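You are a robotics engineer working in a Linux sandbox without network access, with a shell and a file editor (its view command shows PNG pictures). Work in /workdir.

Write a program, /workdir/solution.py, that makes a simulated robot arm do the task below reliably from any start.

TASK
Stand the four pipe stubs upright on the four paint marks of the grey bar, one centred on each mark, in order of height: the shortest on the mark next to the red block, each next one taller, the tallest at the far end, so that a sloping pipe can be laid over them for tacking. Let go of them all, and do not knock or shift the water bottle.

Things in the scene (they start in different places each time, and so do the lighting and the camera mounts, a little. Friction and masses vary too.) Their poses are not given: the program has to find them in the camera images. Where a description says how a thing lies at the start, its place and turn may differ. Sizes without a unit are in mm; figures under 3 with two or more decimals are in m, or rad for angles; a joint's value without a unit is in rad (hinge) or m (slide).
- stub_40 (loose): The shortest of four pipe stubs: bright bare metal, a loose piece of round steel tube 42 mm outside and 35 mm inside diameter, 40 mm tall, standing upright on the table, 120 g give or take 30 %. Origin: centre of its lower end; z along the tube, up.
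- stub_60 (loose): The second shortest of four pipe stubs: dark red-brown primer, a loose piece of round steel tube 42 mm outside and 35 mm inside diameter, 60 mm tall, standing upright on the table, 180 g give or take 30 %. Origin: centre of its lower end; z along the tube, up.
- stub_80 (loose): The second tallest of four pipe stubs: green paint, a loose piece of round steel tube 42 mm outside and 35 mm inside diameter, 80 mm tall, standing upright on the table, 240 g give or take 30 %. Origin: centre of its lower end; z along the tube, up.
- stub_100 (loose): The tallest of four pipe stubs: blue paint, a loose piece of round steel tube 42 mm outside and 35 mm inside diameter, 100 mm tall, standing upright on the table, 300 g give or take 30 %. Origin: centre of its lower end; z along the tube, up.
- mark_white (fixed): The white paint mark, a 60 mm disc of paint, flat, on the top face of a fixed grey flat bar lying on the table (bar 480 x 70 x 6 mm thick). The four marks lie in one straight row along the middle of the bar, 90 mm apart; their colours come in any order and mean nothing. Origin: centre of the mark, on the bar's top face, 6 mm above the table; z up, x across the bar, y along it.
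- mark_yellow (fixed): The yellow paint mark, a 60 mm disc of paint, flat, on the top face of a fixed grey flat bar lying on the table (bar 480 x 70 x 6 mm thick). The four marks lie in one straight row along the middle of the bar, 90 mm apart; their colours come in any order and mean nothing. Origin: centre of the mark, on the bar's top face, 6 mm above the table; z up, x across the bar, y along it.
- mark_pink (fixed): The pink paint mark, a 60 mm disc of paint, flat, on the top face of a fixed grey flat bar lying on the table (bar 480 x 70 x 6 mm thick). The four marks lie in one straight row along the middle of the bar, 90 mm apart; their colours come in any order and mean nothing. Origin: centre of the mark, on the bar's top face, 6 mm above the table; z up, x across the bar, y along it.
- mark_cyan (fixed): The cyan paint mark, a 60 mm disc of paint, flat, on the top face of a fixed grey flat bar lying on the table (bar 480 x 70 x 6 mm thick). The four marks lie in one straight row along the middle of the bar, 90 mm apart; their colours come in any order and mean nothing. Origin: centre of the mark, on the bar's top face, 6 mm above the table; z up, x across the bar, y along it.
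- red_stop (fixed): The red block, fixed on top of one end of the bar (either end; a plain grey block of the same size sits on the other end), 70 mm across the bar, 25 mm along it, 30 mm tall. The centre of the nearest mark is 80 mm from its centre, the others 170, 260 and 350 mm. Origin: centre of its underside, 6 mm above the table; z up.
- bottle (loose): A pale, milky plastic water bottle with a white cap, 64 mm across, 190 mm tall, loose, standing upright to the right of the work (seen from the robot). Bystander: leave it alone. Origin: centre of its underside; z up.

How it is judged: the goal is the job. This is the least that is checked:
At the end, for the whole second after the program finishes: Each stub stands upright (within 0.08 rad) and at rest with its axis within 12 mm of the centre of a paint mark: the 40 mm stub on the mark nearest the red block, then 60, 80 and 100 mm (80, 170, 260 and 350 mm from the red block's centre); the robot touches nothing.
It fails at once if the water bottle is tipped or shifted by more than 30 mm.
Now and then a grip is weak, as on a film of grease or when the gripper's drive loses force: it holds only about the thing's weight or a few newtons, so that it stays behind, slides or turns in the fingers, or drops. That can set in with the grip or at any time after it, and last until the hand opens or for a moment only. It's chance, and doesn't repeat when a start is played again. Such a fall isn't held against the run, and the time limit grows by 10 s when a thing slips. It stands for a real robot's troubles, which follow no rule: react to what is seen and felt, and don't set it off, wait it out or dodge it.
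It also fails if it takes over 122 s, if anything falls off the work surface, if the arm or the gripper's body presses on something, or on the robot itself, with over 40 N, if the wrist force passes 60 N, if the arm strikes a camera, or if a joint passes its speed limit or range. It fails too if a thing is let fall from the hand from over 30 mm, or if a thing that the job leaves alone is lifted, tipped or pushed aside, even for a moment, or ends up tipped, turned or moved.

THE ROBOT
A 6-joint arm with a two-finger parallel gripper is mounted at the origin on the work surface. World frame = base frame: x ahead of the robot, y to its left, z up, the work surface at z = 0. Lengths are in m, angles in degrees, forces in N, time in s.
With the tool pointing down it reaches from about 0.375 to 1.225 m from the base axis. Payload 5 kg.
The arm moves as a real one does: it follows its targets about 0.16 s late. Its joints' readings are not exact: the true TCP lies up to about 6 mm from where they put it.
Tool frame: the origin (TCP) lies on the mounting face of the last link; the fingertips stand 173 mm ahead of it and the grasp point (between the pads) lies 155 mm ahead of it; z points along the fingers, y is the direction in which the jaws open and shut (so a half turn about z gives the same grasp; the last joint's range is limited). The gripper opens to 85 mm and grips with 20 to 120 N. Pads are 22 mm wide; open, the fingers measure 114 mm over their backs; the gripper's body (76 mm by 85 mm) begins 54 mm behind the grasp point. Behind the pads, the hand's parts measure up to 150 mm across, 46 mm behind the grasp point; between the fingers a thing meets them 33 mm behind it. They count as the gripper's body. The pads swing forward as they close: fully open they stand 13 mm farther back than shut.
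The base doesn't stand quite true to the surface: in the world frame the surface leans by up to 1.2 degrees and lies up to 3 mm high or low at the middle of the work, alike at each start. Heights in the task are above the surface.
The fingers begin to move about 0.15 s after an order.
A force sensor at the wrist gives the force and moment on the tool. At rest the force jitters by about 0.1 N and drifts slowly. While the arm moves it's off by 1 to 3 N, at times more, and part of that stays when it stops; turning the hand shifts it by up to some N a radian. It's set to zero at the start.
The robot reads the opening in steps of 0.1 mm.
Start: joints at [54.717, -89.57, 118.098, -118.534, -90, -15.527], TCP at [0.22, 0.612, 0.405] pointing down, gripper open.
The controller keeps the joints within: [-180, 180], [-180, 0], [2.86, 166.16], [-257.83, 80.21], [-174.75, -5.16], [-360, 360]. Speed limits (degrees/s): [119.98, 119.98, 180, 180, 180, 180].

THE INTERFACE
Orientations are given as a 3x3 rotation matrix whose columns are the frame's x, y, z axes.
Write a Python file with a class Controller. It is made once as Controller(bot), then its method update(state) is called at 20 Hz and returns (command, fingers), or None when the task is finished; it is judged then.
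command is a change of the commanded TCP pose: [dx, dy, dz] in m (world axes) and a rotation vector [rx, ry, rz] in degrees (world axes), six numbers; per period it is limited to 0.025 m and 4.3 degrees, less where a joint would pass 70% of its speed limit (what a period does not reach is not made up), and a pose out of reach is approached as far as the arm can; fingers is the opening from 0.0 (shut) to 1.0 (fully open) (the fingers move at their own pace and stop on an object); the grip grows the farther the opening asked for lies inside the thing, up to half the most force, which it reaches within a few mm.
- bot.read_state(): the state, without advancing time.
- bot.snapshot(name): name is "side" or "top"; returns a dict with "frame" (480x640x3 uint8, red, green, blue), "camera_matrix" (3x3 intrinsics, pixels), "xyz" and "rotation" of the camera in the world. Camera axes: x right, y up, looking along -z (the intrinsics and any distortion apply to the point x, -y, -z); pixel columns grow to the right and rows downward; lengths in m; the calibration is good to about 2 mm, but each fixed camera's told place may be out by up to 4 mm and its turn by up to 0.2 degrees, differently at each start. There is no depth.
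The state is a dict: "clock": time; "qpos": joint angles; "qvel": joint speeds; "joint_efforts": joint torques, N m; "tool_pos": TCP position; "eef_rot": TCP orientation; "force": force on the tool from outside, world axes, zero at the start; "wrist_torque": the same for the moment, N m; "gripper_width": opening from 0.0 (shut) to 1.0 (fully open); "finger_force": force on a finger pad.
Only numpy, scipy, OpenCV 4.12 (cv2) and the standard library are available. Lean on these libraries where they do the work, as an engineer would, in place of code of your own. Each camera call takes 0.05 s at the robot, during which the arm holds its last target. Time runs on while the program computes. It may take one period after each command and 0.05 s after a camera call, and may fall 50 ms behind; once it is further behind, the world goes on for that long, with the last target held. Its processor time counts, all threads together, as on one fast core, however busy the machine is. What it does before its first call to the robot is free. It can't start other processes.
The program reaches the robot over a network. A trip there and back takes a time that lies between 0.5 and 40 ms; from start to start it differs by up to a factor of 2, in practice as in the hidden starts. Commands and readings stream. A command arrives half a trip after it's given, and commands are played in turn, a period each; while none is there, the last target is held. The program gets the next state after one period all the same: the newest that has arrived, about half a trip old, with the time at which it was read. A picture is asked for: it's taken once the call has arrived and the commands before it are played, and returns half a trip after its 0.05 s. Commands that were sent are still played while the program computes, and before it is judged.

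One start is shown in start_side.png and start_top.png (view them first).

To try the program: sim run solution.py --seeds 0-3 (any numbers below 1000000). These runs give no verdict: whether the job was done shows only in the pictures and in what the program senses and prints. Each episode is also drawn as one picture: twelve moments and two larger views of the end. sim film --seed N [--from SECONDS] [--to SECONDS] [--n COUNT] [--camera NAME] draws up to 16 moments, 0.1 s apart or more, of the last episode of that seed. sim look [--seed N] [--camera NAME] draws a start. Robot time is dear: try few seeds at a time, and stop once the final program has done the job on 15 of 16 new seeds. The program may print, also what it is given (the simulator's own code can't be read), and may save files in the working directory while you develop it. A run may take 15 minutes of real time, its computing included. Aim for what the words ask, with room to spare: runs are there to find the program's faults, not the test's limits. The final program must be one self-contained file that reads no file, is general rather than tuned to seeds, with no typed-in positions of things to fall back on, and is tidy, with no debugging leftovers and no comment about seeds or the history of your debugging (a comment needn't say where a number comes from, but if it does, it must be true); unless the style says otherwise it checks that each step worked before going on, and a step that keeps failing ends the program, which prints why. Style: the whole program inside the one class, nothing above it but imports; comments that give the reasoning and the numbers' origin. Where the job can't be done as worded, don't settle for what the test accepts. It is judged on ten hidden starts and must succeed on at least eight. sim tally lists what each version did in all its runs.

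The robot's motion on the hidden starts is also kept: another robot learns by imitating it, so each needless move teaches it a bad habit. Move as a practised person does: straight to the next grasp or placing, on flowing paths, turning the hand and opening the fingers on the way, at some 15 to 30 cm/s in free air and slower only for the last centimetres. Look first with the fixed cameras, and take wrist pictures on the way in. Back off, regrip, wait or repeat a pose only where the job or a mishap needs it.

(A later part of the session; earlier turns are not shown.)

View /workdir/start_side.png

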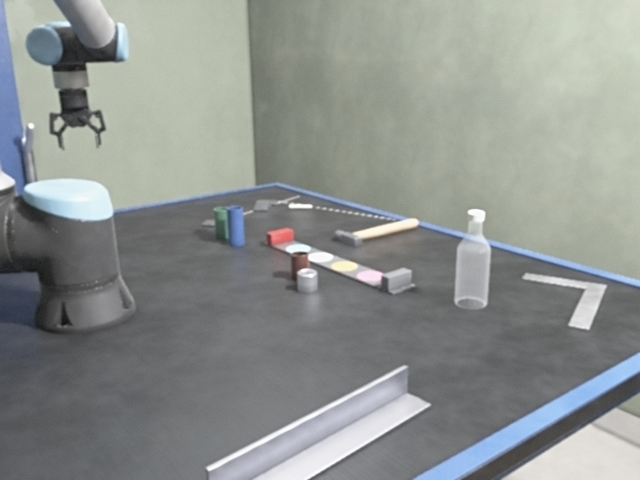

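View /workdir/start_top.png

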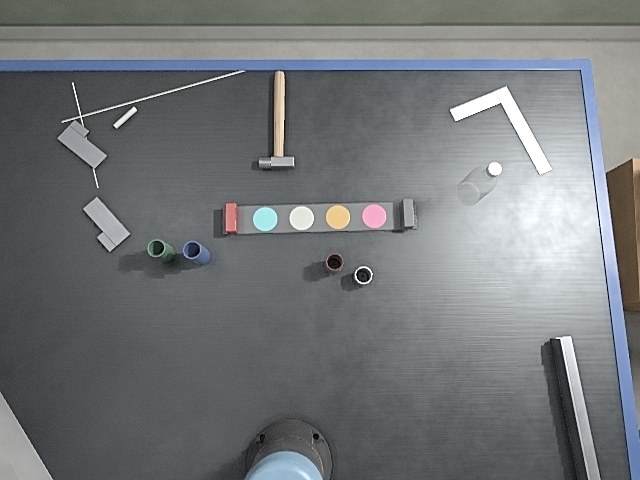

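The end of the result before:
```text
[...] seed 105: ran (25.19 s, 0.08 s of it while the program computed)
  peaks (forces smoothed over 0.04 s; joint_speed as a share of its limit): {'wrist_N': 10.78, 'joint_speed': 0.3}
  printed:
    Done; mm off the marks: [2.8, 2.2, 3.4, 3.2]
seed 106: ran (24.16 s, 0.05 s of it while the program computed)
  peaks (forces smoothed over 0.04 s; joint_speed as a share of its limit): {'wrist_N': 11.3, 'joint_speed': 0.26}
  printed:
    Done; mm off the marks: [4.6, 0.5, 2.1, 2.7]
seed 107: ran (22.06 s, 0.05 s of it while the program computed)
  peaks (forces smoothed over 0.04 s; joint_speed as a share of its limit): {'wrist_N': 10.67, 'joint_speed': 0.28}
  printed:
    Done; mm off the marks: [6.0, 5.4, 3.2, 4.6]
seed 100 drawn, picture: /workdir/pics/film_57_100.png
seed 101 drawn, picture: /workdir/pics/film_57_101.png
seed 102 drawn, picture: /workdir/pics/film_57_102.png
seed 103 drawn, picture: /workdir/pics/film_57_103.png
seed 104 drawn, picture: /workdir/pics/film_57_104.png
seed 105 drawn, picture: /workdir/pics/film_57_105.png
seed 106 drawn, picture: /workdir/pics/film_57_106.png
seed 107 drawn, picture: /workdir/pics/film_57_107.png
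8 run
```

```bash
cd /workdir; sim run solution.py --seeds 108-115 | grep -v drawn; python3 - <<'E'
import cv2,glob,numpy as np
T=[];S=[]
for k in range(100,116):
    im=cv2.imread(sorted(glob.glob(f'pics/film_*_{k}.png'))[-1])
    t=cv2.resize(im[780:920,130:500],None,fx=1.3,fy=1.3,interpolation=cv2.INTER_CUBIC);s=im[800:982,760:1110]
    s=np.clip(s*(110/s.mean()),0,255).astype(np.uint8)
    c=np.hstack([t[:182],s]);cv2.putText(c,str(k),(3,20),0,.7,(0,255,255),2);T.append(c)
cv2.imwrite('z.png',np.vstack([np.hstack(T[i:i+2]) for i in range(0,16,2)]))
E
```

View /workdir/z.png

```text
seed 108: ran (24.32 s, 0.07 s of it while the program computed)
  peaks (forces smoothed over 0.04 s; joint_speed as a share of its limit): {'wrist_N': 8.8, 'joint_speed': 0.28}
  printed:
    Done; mm off the marks: [1.6, 5.7, 2.2, 3.9]
seed 109: ran (23.87 s, 0.06 s of it while the program computed)
  peaks (forces smoothed over 0.04 s; joint_speed as a share of its limit): {'wrist_N': 11.21, 'joint_speed': 0.3}
  printed:
    Done; mm off the marks: [3.5, 2.1, 2.9, 2.0]
seed 110: ran (34.33 s, 0.06 s of it while the program computed)
  peaks (forces smoothed over 0.04 s; joint_speed as a share of its limit): {'wrist_N': 10.92, 'joint_speed': 0.33}
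  printed:
    Done; mm off the marks: [2.9, 1.6, 1.8, 2.0]
seed 111: ran (24.22 s, 0.06 s of it while the program computed)
  peaks (forces smoothed over 0.04 s; joint_speed as a share of its limit): {'wrist_N': 9.44, 'joint_speed': 0.28}
  printed:
    Done; mm off the marks: [6.5, 2.5, 2.1, 1.8]
seed 112: ran (30.86 s, 0.05 s of it while the program computed)
  peaks (forces smoothed over 0.04 s; joint_speed as a share of its limit): {'wrist_N': 12.86, 'joint_speed': 0.3}
  printed:
    At 9.0 s the 80 mm stub slipped out of the fingers
    Done; mm off the marks: [2.2, 1.1, 1.6, 2.0]
seed 113: ran (26.71 s)
  peaks (forces smoothed over 0.04 s; joint_speed as a share of its limit): {'wrist_N': 9.75, 'joint_speed': 0.27}
  printed:
    Done; mm off the marks: [1.5, 1.0, 1.1, 0.7]
seed 114: ran (26.57 s, 0.06 s of it while the program computed)
  peaks (forces smoothed over 0.04 s; joint_speed as a share of its limit): {'wrist_N': 11.11, 'joint_speed': 0.28}
  printed:
    At 17.9 s the 40 mm stub slipped out of the fingers
    Done; mm off the marks: [1.6, 0.5, 0.0, 3.6]
seed 115: ran (23.51 s, 0.05 s of it while the program computed)
  peaks (forces smoothed over 0.04 s; joint_speed as a share of its limit): {'wrist_N': 11.04, 'joint_speed': 0.28}
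  printed:
    Done; mm off the marks: [4.0, 0.0, 3.0, 1.1]
8 run
```

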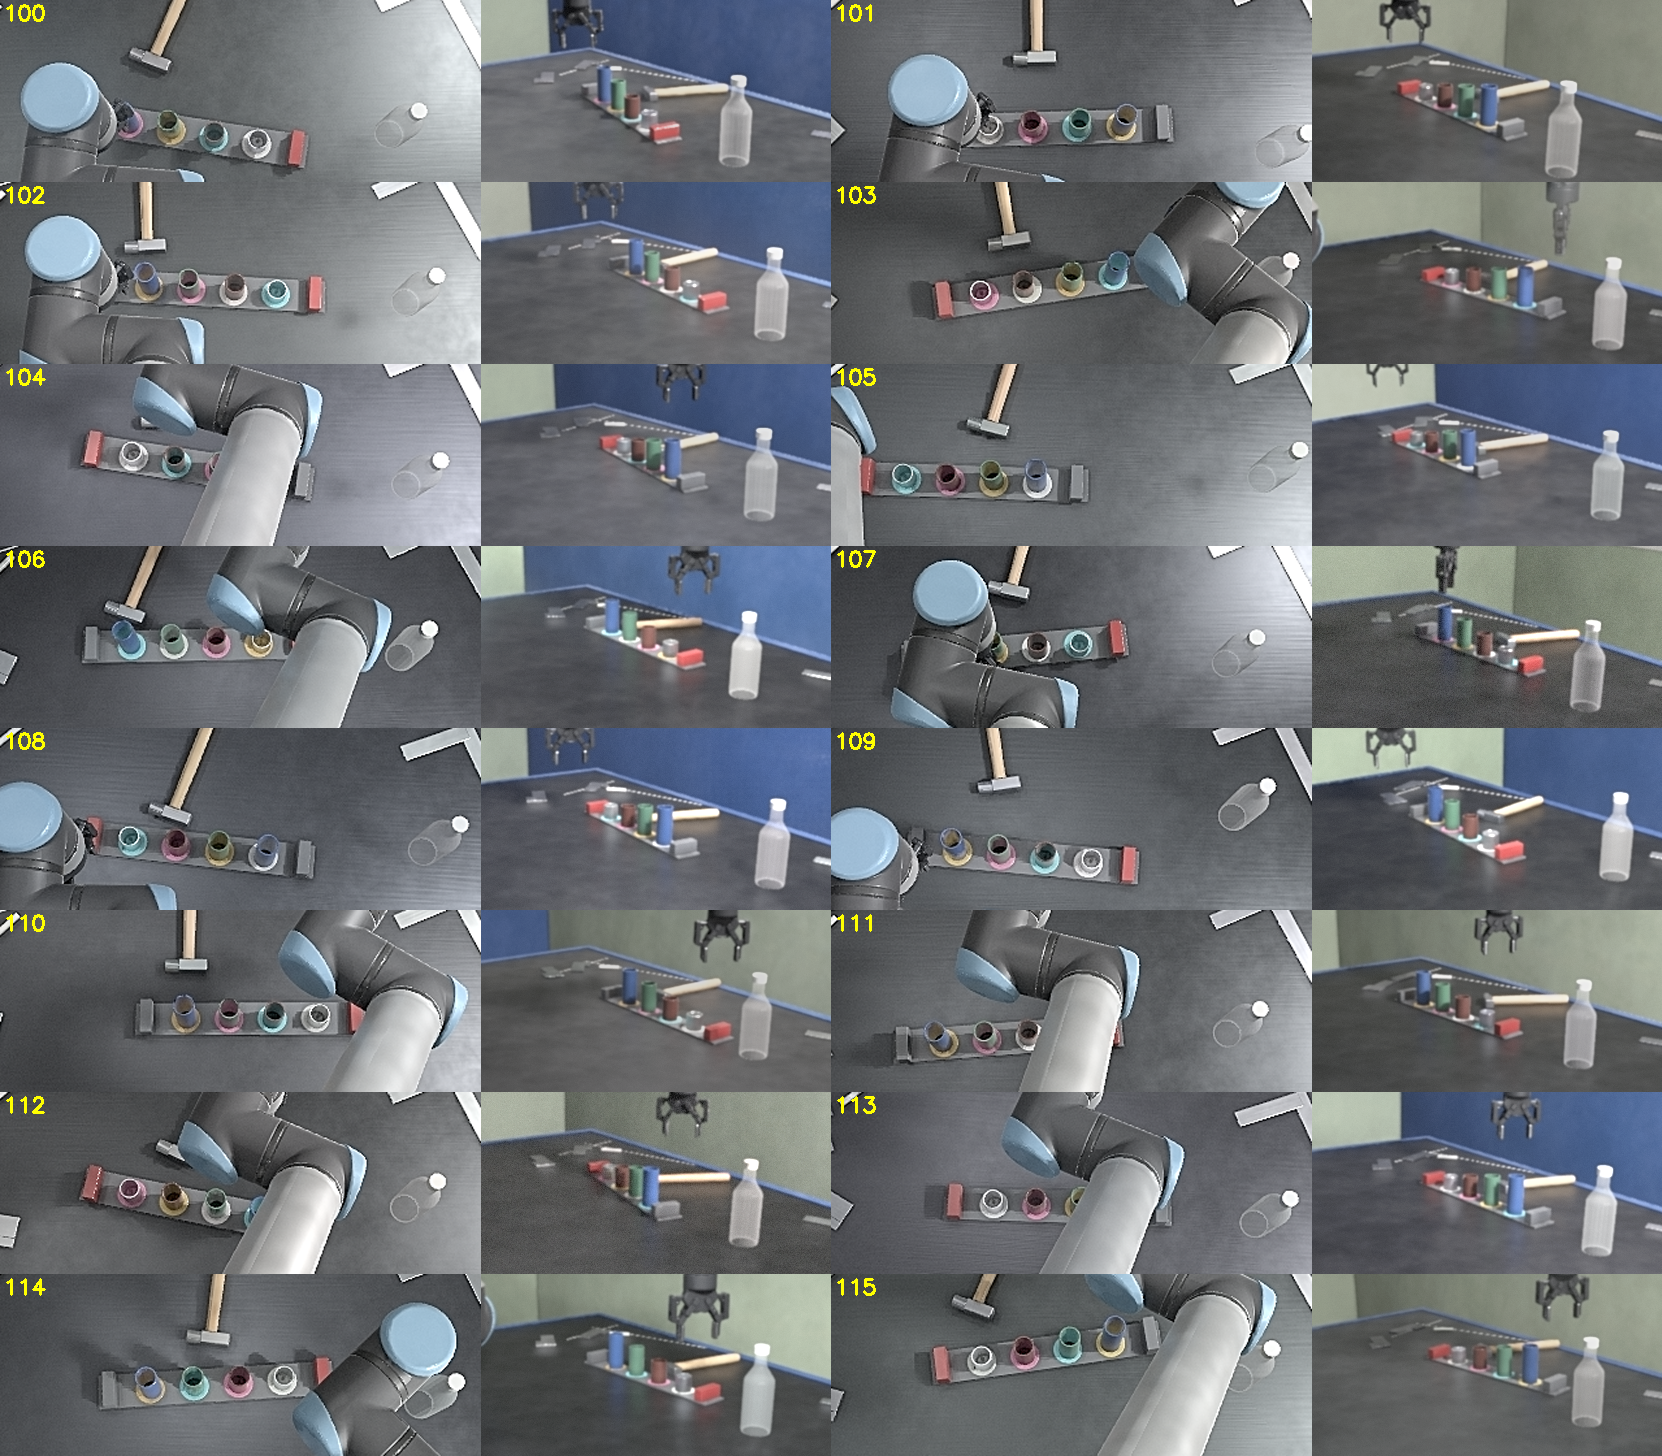

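```bash
cd /workdir; sim tally | tail -25; python3 - <<'E'
import cv2,glob,numpy as np
for k in (110,103,113,112): print(sorted(glob.glob(f'pics/film_*_{k}.png'))[-1])
I=[cv2.imread(sorted(glob.glob(f'pics/film_*_{k}.png'))[-1])[:675] for k in (110,103,113,112)]
I=[np.clip(i*(120/i.mean()),0,255).astype(np.uint8) for i in I]
cv2.imwrite('z.png',np.vstack([np.hstack(I[:2]),np.hstack(I[2:])]))
E
sed -n 1,300p solution.py
```

View /workdir/z.png

```text
versions 1-3: 15 runs
version 4, probe.py: 2 runs, on seeds 4,7; peak wrist force 26 N, highest fall 0 mm, largest shift of a thing to be left alone 0 mm
version 5, probe2.py: 1 runs, on seeds 4; peak wrist force 38 N, highest fall 0 mm, largest shift of a thing to be left alone 0 mm
version 6, dev.py: 2 runs, on seeds 0-1; peak wrist force 8 N, highest fall 0 mm, largest shift of a thing to be left alone 0 mm
version 7, lay.py: 2 runs, on seeds 3-4; peak wrist force 6 N, highest fall 2 mm, largest shift of a thing to be left alone 0 mm
version 8, dev.py: 8 runs, on seeds 1-8; peak wrist force 11 N, highest fall 0 mm, largest shift of a thing to be left alone 0 mm
version 9, t_yaw.py: 8 runs, on seeds 12-19; peak wrist force 60 N, highest fall 1 mm, largest shift of a thing to be left alone 0 mm
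version 10, t_slide.py: 2 runs, on seeds 13-14; peak wrist force 16 N, highest fall 0 mm, largest shift of a thing to be left alone 0 mm
version 11, t_lay.py: 4 runs, on seeds 20-23; peak wrist force 63 N, highest fall 3 mm, largest shift of a thing to be left alone 0 mm
version 12, dev.py: 2 runs, on seeds 24-25; peak wrist force 12 N, highest fall 0 mm, largest shift of a thing to be left alone 0 mm
version 13, t_slide.py: 1 runs, on seeds 26; peak wrist force 17 N, highest fall 0 mm, largest shift of a thing to be left alone 0 mm
version 14, t_lay.py: 2 runs, on seeds 27-28; peak wrist force 19 N, highest fall 4 mm, largest shift of a thing to be left alone 0 mm
version 15, solution.py as it stands: 16 runs, on seeds 100-115; peak wrist force 14 N, highest fall 0 mm, largest shift of a thing to be left alone 0 mm
pics/film_65_110.png
pics/film_57_103.png
pics/film_65_113.png
pics/film_65_112.png
import itertools

import cv2
import numpy as np
from scipy import optimize
from scipy.spatial.transform import Rotation


class Controller:
    """Stands four pipe stubs on the marks of the bar, the shortest by the red block.

    One look with the fixed cameras finds everything. Each stub is then taken from above,
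    carried in one arc and set down by touch. The top camera checks it while the fingers
    close on the next one, which also shows how far camera and arm disagree. A stub that
    slips is searched for and taken again, and stood up if it has fallen over.

    Poses are in the table frame (the surface is z = 0), in m and rad. The hand's pose is
    its grasp point, a yaw, and a pitch about the jaws' axis (0 is straight down). Stubs
    and marks are numbered from the red block. The job is a generator that yields one
    command per period.
    """

    # From the task's description.
    HEIGHTS = (0.040, 0.060, 0.080, 0.100)
    RADIUS, BORE = 0.021, 0.0175
    BAR_TOP, MARK_RADIUS, MARK_PITCH = 0.006, 0.030, 0.090
    GRASP, STROKE, PERIOD = 0.155, 0.085, 0.05
    UP = np.array([0.0, 0.0, 1.0])

    # Calibration of the cell. The surface's height at the base and its slopes in x and y
    # are a plane fitted to five fingertip touches (residuals about 0.1 mm). ARM_OFFSET is
    # what must be added to a place seen by the top camera to bring the hand there, as
    # measured on average; each start refines it, as the camera's error differs.
    SURFACE = (-0.00805, 0.01931, 0.00903)
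    ARM_OFFSET = np.array([-0.0032, 0.0016])

    # Measured tint of each stub's rim against the table: log red, green, blue less their mean.
    TINTS = np.array([[0.02, 0.0, -0.02], [0.10, -0.03, -0.07], [-0.035, 0.06, -0.025], [-0.10, -0.03, 0.13]])
    # Outline scores were measured at 0.55 to 0.95 on nearly all standing stubs, 0.45 to 0.7 on
    # lying ones and under 0.45 on an empty mark. Below SURE, other places and poses are tried too.
    SURE, LIKELY = 0.55, 0.35

    # The grasp point's depth below a stub's top: most of the pad bears, the palm (33 mm
    # behind) stays clear, and the fingertips stay 12 mm or more above the table.
    DEPTHS = (0.010, 0.016, 0.018, 0.018)
    SLIDE = 0.032  # the longest overlap of pad and stub: one that slides farther falls out
    OPEN = 0.075  # 16 mm of play on either side of a stub
    FIRM = 12.0  # N on a pad; with the friction measured, about 1, it holds six times the heaviest stub
    SPEED, ACCEL, TURN_RATE = 0.28, 0.9, np.radians(70)  # the interface allows 86 degrees/s
    ROOM = 0.015  # kept from things on the way; more than camera and arm errors together
    CENTRED = 0.007  # of the 12 mm allowed; the rest covers the error of seeing it
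    TRIES = 6

    class Failure(Exception):
        """A step that cannot be done; the text says why."""

    def __init__(self, bot):
        self.bot = bot
        height, slope_x, slope_y = self.SURFACE
        self.lean = Rotation.from_rotvec([slope_y, -slope_x, 0.0]).as_matrix()
        self.origin = height * self.UP
        self.state = bot.read_state()

        # What has been commanded. At the start the arm is out of the top camera's way.
        self.pos, self.rot = self.measured_pose()
        self.angles = np.array([np.arctan2(-self.rot[0, 1], self.rot[1, 1]), 0.0])
        self.opening = self.OPEN
        self.park = self.pos

        # What is known of the scene, as the top camera sees it.
        self.eye = self.empty_scene = self.marks = self.bottle = self.fixtures = None
        self.centres, self.axes = [None] * 4, [self.UP] * 4
        self.lost = set()
        self.unchecked = {}  # stub to be looked at -> what its place will tell of the offset, or None

        # Weighted equations for the camera-to-arm offset; the first is the prior, good to 3.5 mm.
        self.offset = self.ARM_OFFSET
        self.equations = [(np.eye(2) / 0.0035, self.ARM_OFFSET / 0.0035)]
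        self.job = self.work()

    def update(self, state):
        self.state = state
        try:
            return next(self.job, None)
        except self.Failure as reason:
            print(f"Giving up at {state['clock']:.1f} s: {reason}")
            return None

    # ---------------------------------------------------------------- the job

    def work(self):
        self.survey()
        tries = [0] * 4
        while True:
            if self.lost or not self.misplaced():
                yield from self.stand_back_and_look()
            if not self.misplaced():
                print("Done; mm off the marks:", [round(1000 * self.off_mark(i), 1) for i in range(4)])
                return
            i = self.next_stub()
            tries[i] += 1
            if tries[i] > self.TRIES:
                raise self.Failure(f"{self.name(i)} is not on its mark after {self.TRIES} tries")
            trouble = yield from self.transfer(i)
            if trouble:
                print(f"At {self.state['clock']:.1f} s {self.name(i)} {trouble}")
                self.lost.add(i)
                # In falling it may have struck its neighbours.
                for k in set(range(4)) - self.lost:
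                    if self.apart(self.centres[k], self.centres[i]) < 0.2:
                        self.unchecked[k] = None

    def name(self, i):
        return f"the {1000 * self.HEIGHTS[i]:.0f} mm stub"

    def standing(self, i):
        return self.axes[i][2] > 0.5

    def off_mark(self, i):
        return float(self.apart(self.centres[i], self.marks[i])) if self.standing(i) else np.inf

    def misplaced(self):
        return [i for i in range(4) if self.off_mark(i) > self.CENTRED]

    def next_stub(self):
        """The first of the order with the least empty travel; one whose mark is covered waits."""
        todo = self.misplaced()

        def cost(order):
            first = order[0]
            covered = any(self.apart(self.body(k), self.marks[first]).min() < 0.055 for k in todo if k != first)
            starts = [self.pos] + [self.marks[i] for i in order]
            return covered, sum(self.apart(self.centres[i], start) for i, start in zip(order, starts))

        return min(itertools.permutations(todo), key=cost)[0]

    def transfer(self, i):
        """Takes stub i to its mark. Returns what went wrong, or None."""
        height, upright, offset_at_pick = self.HEIGHTS[i], self.standing(i), self.offset
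        self.unchecked.pop(i, None)
        grasp, angles = self.choose_grasp(i)
        straight_in = self.DEPTHS[i] + 0.022 if upright else 0.055  # from the fingertips clear of it
        yield from self.follow(self.plan(grasp, angles, self.obstacles(), straight_in), 0.04)
        if not (yield from self.grip(i)):
            return "could not be gripped"
        # What the joints' speed limit cuts from a command is not made up: at rest, that shows.
        if np.linalg.norm(self.measured_pose()[0] - self.pos) > 0.0012:
            self.pos, self.rot = self.measured_pose()

        # The jaws centre the stub along y; along the pads it stays where it was.
        pad_axis = self.rot[:2, 0]
        held = (self.to_arm(self.centres[i]) - self.pos) @ self.rot * [1, 0, 1]
        load = self.spheres(held, self.axes[i] @ self.rot, height)[:, :3]
        spot, goal, angles = self.choose_placing(i, held, load)
        # A lying stub needs height to swing upright in, and where its end is, is less sure.
        lift, doubt = (0.025, 0.0) if upright else (0.065, 0.012)
        path = self.plan(goal + doubt * self.UP, angles, self.obstacles(without=i), self.SLIDE, load, lift)
        arrived = yield from self.set_down(path, goal[2])
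        self.centres[i], self.axes[i] = spot + height / 2 * self.UP, self.UP
        if not arrived:
            self.centres[i][:2] = self.measured_pose()[0][:2]
        yield from self.release()
        if not arrived:
            return "slipped out of the fingers"

        # With d the true offset, the stub now stands at goal - d + kept (d - offset_at_pick).
        kept = np.outer(self.rot[:2, 0], pad_axis)
        self.unchecked[i] = (kept - np.eye(2), goal[:2] - kept @ offset_at_pick) if upright else None
        return None

    def grip(self, i):
        """Closes on stub i until the pads feel it. A grip that stays feeble is taken anew, once."""
        # The first squeeze was measured to give 20 to 56 N, so the second is seldom needed.
        openings = (2 * self.RADIUS - 0.002, 2 * self.RADIUS - 0.004)
        self.opening = openings[0]
        yield self.step()
        if self.unchecked:
            self.look(gripping=i)  # takes no longer than the fingers do
        for _ in range(2):
            for opening in openings:
                self.opening = opening
                for n in range(30):
                    width = self.width()
                    yield self.step()
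                    still = abs(self.width() - width) < 0.0002
                    if still and self.width() < 0.05 and self.state["finger_force"] > self.FIRM:
                        return True
                    if still and n > 6:
                        break
            missed = self.hand_empty()
            yield from self.release()
            if missed:
                break
        return False

    def hand_empty(self):
        return self.state["finger_force"] < 0.3 and self.width() < self.opening + 0.0002

    def release(self):
        self.opening = self.OPEN
        for _ in range(30):
            if self.width() > 2 * self.RADIUS + 0.004:
                return
            yield self.step()
        raise self.Failure("the fingers do not open")

    def set_down(self, path, rest_height):
        """Carries the stub along the path and lowers it until it bears. False if it is lost.

        Bar and arm are so stiff (about 20 N/mm, measured) that a stub hanging 3 mm lower than
        thought could pass the wrist's limit. The pads give it away: their force was measured
        to be steady to 0.1 N in a carry, and to fall by over 1 % for each mm the stub slides.
        The path is left as far above its end as the stub may have slid; the rest is felt.
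        """
        goal, hanging = path[-1, :3], [self.state["force"][2]]
        lift_off = self.measured_pose()[0][2] + 0.0015
        pads, lifted, slid = self.state["finger_force"], False, 0.0

        def pressing():
            # Against the latest readings in free air, as the sensor's error changes on the way.
            return self.state["force"][2] - np.median(hanging[-12:])

        def watch():
            nonlocal pads, lifted, slid
            height = self.measured_pose()[0][2]
            lifted = lifted or height > lift_off
            if not lifted:
                pads = max(self.state["finger_force"], 1.0)
            elif height > goal[2] + 0.002:
                hanging.append(self.state["force"][2])
                change = abs(self.state["finger_force"] - pads)
                if change > 0.25:
                    slid = min(self.SLIDE, max(slid, 0.003 + 0.1 * change / pads))
            # A period's travel is up to a fifth of the height that is left.
            low = self.pos[2] < goal[2] + 1.2 * slid
            landing = lifted and self.apart(self.pos, goal) < 0.003
            return self.hand_empty() or (landing and (low or pressing() > 8.0))

        yield from self.follow(path, 0.015, watch)
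        yield self.halt(np.inf if self.hand_empty() or pressing() > 8.0 else goal[2] + slid)
        if not self.hand_empty():
            yield from self.wait(2)  # the arm lags 0.16 s
        # Feel on at 7 mm/s. High up, contact must be beyond the sensor's 3 N of error, lest the
        # stub be let fall. A greasy stub gives way without pushing back, so this ends 6 mm too
        # low in any case; the camera checks the result.
        while not self.hand_empty() and self.pos[2] > rest_height - 0.006:
            if pressing() > (6.0 if self.pos[2] > rest_height + 0.008 else 3.0):
                break
            centred = self.pos[:2] + 0.3 * (goal - self.pos)[:2]
            yield self.step(np.append(centred, self.pos[2] - 0.00035))
        yield self.halt()
        return not self.hand_empty()

    def stand_back_and_look(self):
        """Withdraws just far enough to see the stubs in doubt; failing that, all the way."""
        ring = self.ring(8)
        wanted = [self.outline(i, self.centres[i], self.axes[i])[0][::3] for i in self.unchecked]
        wanted += [self.centres[i] + radius * ring for i in self.lost for radius in (0.03, 0.09)]
        level = self.angles * [1, 0]
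        for goal in (self.viewpoint(np.vstack(wanted), self.rotation(level)), self.park):
            yield from self.follow(self.plan(goal, level, self.obstacles()), 0.08)
            yield from self.wait(2)
            self.look()
            # A stub on its side may be rolling: it is at rest once two looks agree.
            for _ in range(20):
                if all(self.standing(i) for i in range(4)) or self.lost:
                    break
                before = np.array(self.centres)
                yield from self.wait(5)
                self.look()
                if abs(self.centres - before).max() < 0.0025:
                    break
            if not self.lost and not self.unchecked:
                return
        raise self.Failure("cannot find " + ", ".join(map(self.name, self.lost | set(self.unchecked))))

    # ---------------------------------------------------------------- moving

    def measured_pose(self):
        rot = self.lean.T @ self.state["eef_rot"]
        return self.lean.T @ (self.state["tool_pos"] - self.origin) + self.GRASP * rot[:, 2], rot

    def width(self):
        return self.state["gripper_width"] * self.STROKE

    def to_arm(self, point):
        return point + np.append(self.offset, 0.0)

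    @staticmethod
    def rotation(angles):
        return Rotation.from_euler("ZY", angles).as_matrix() * [-1, 1, -1]

    def step(self, pos=None, angles=None):
        """The command that takes the hand's target to this pose, or holds it."""
        pos = self.pos if pos is None else pos
        self.angles = self.angles if angles is None else angles
        rot = self.rotation(self.angles)
        shift = pos - self.pos - self.GRASP * (rot - self.rot)[:, 2]
        turn = Rotation.from_matrix(rot @ self.rot.T).as_rotvec(degrees=True)
        self.pos, self.rot = pos, rot
```

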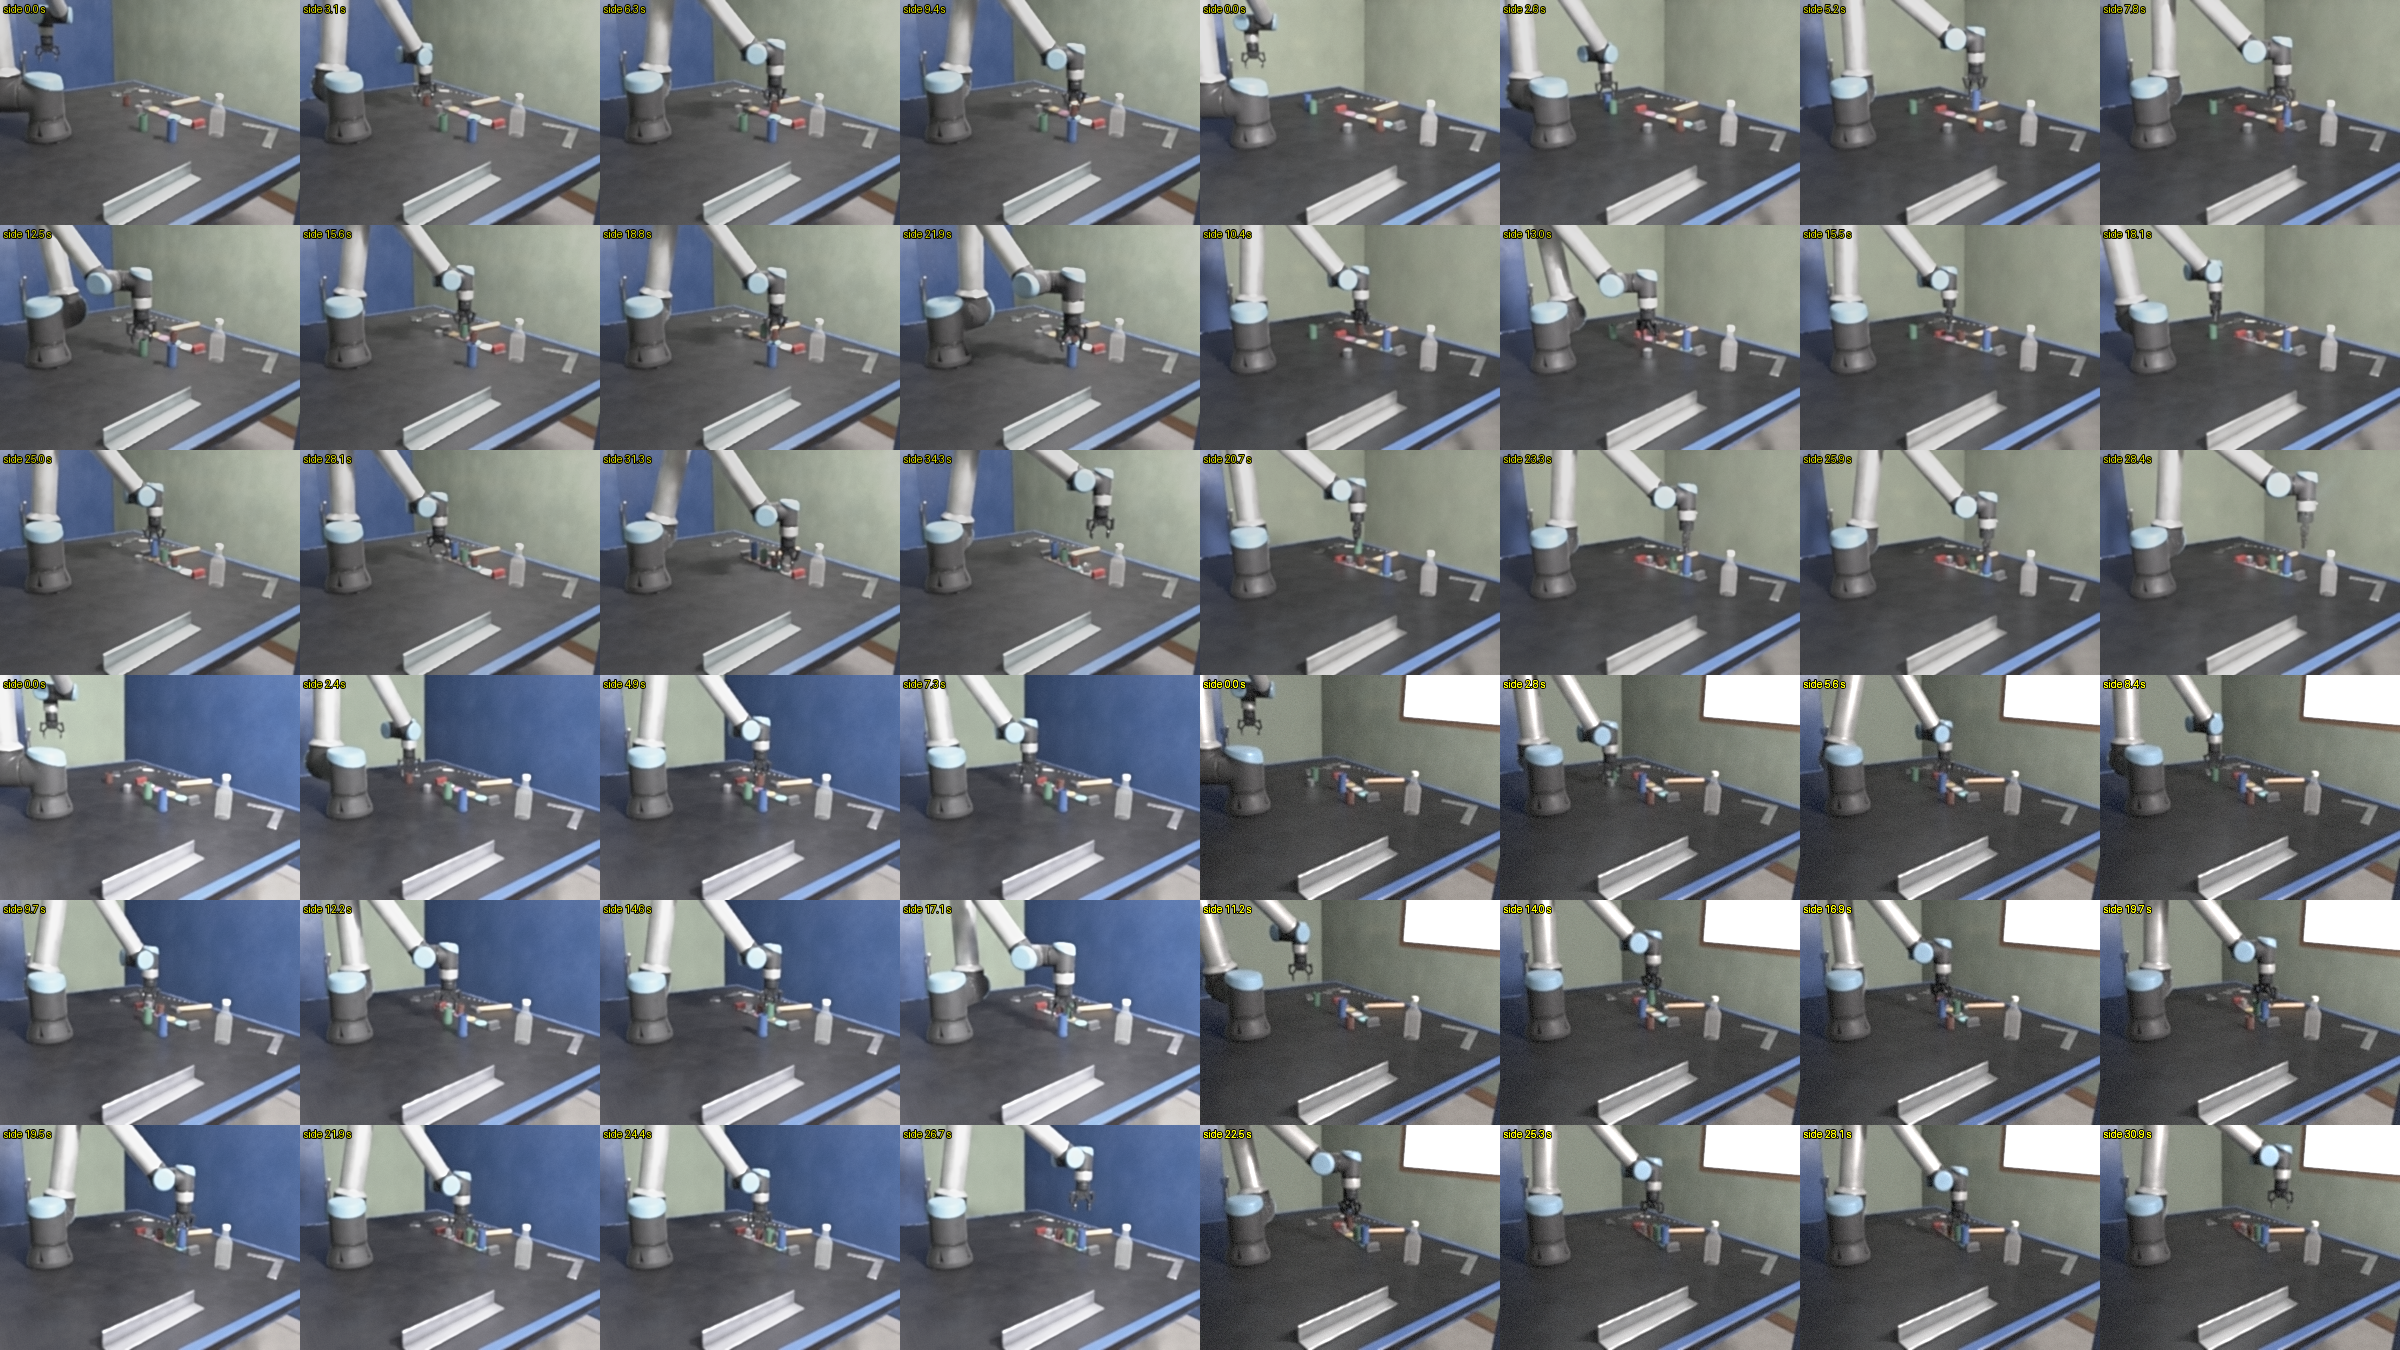

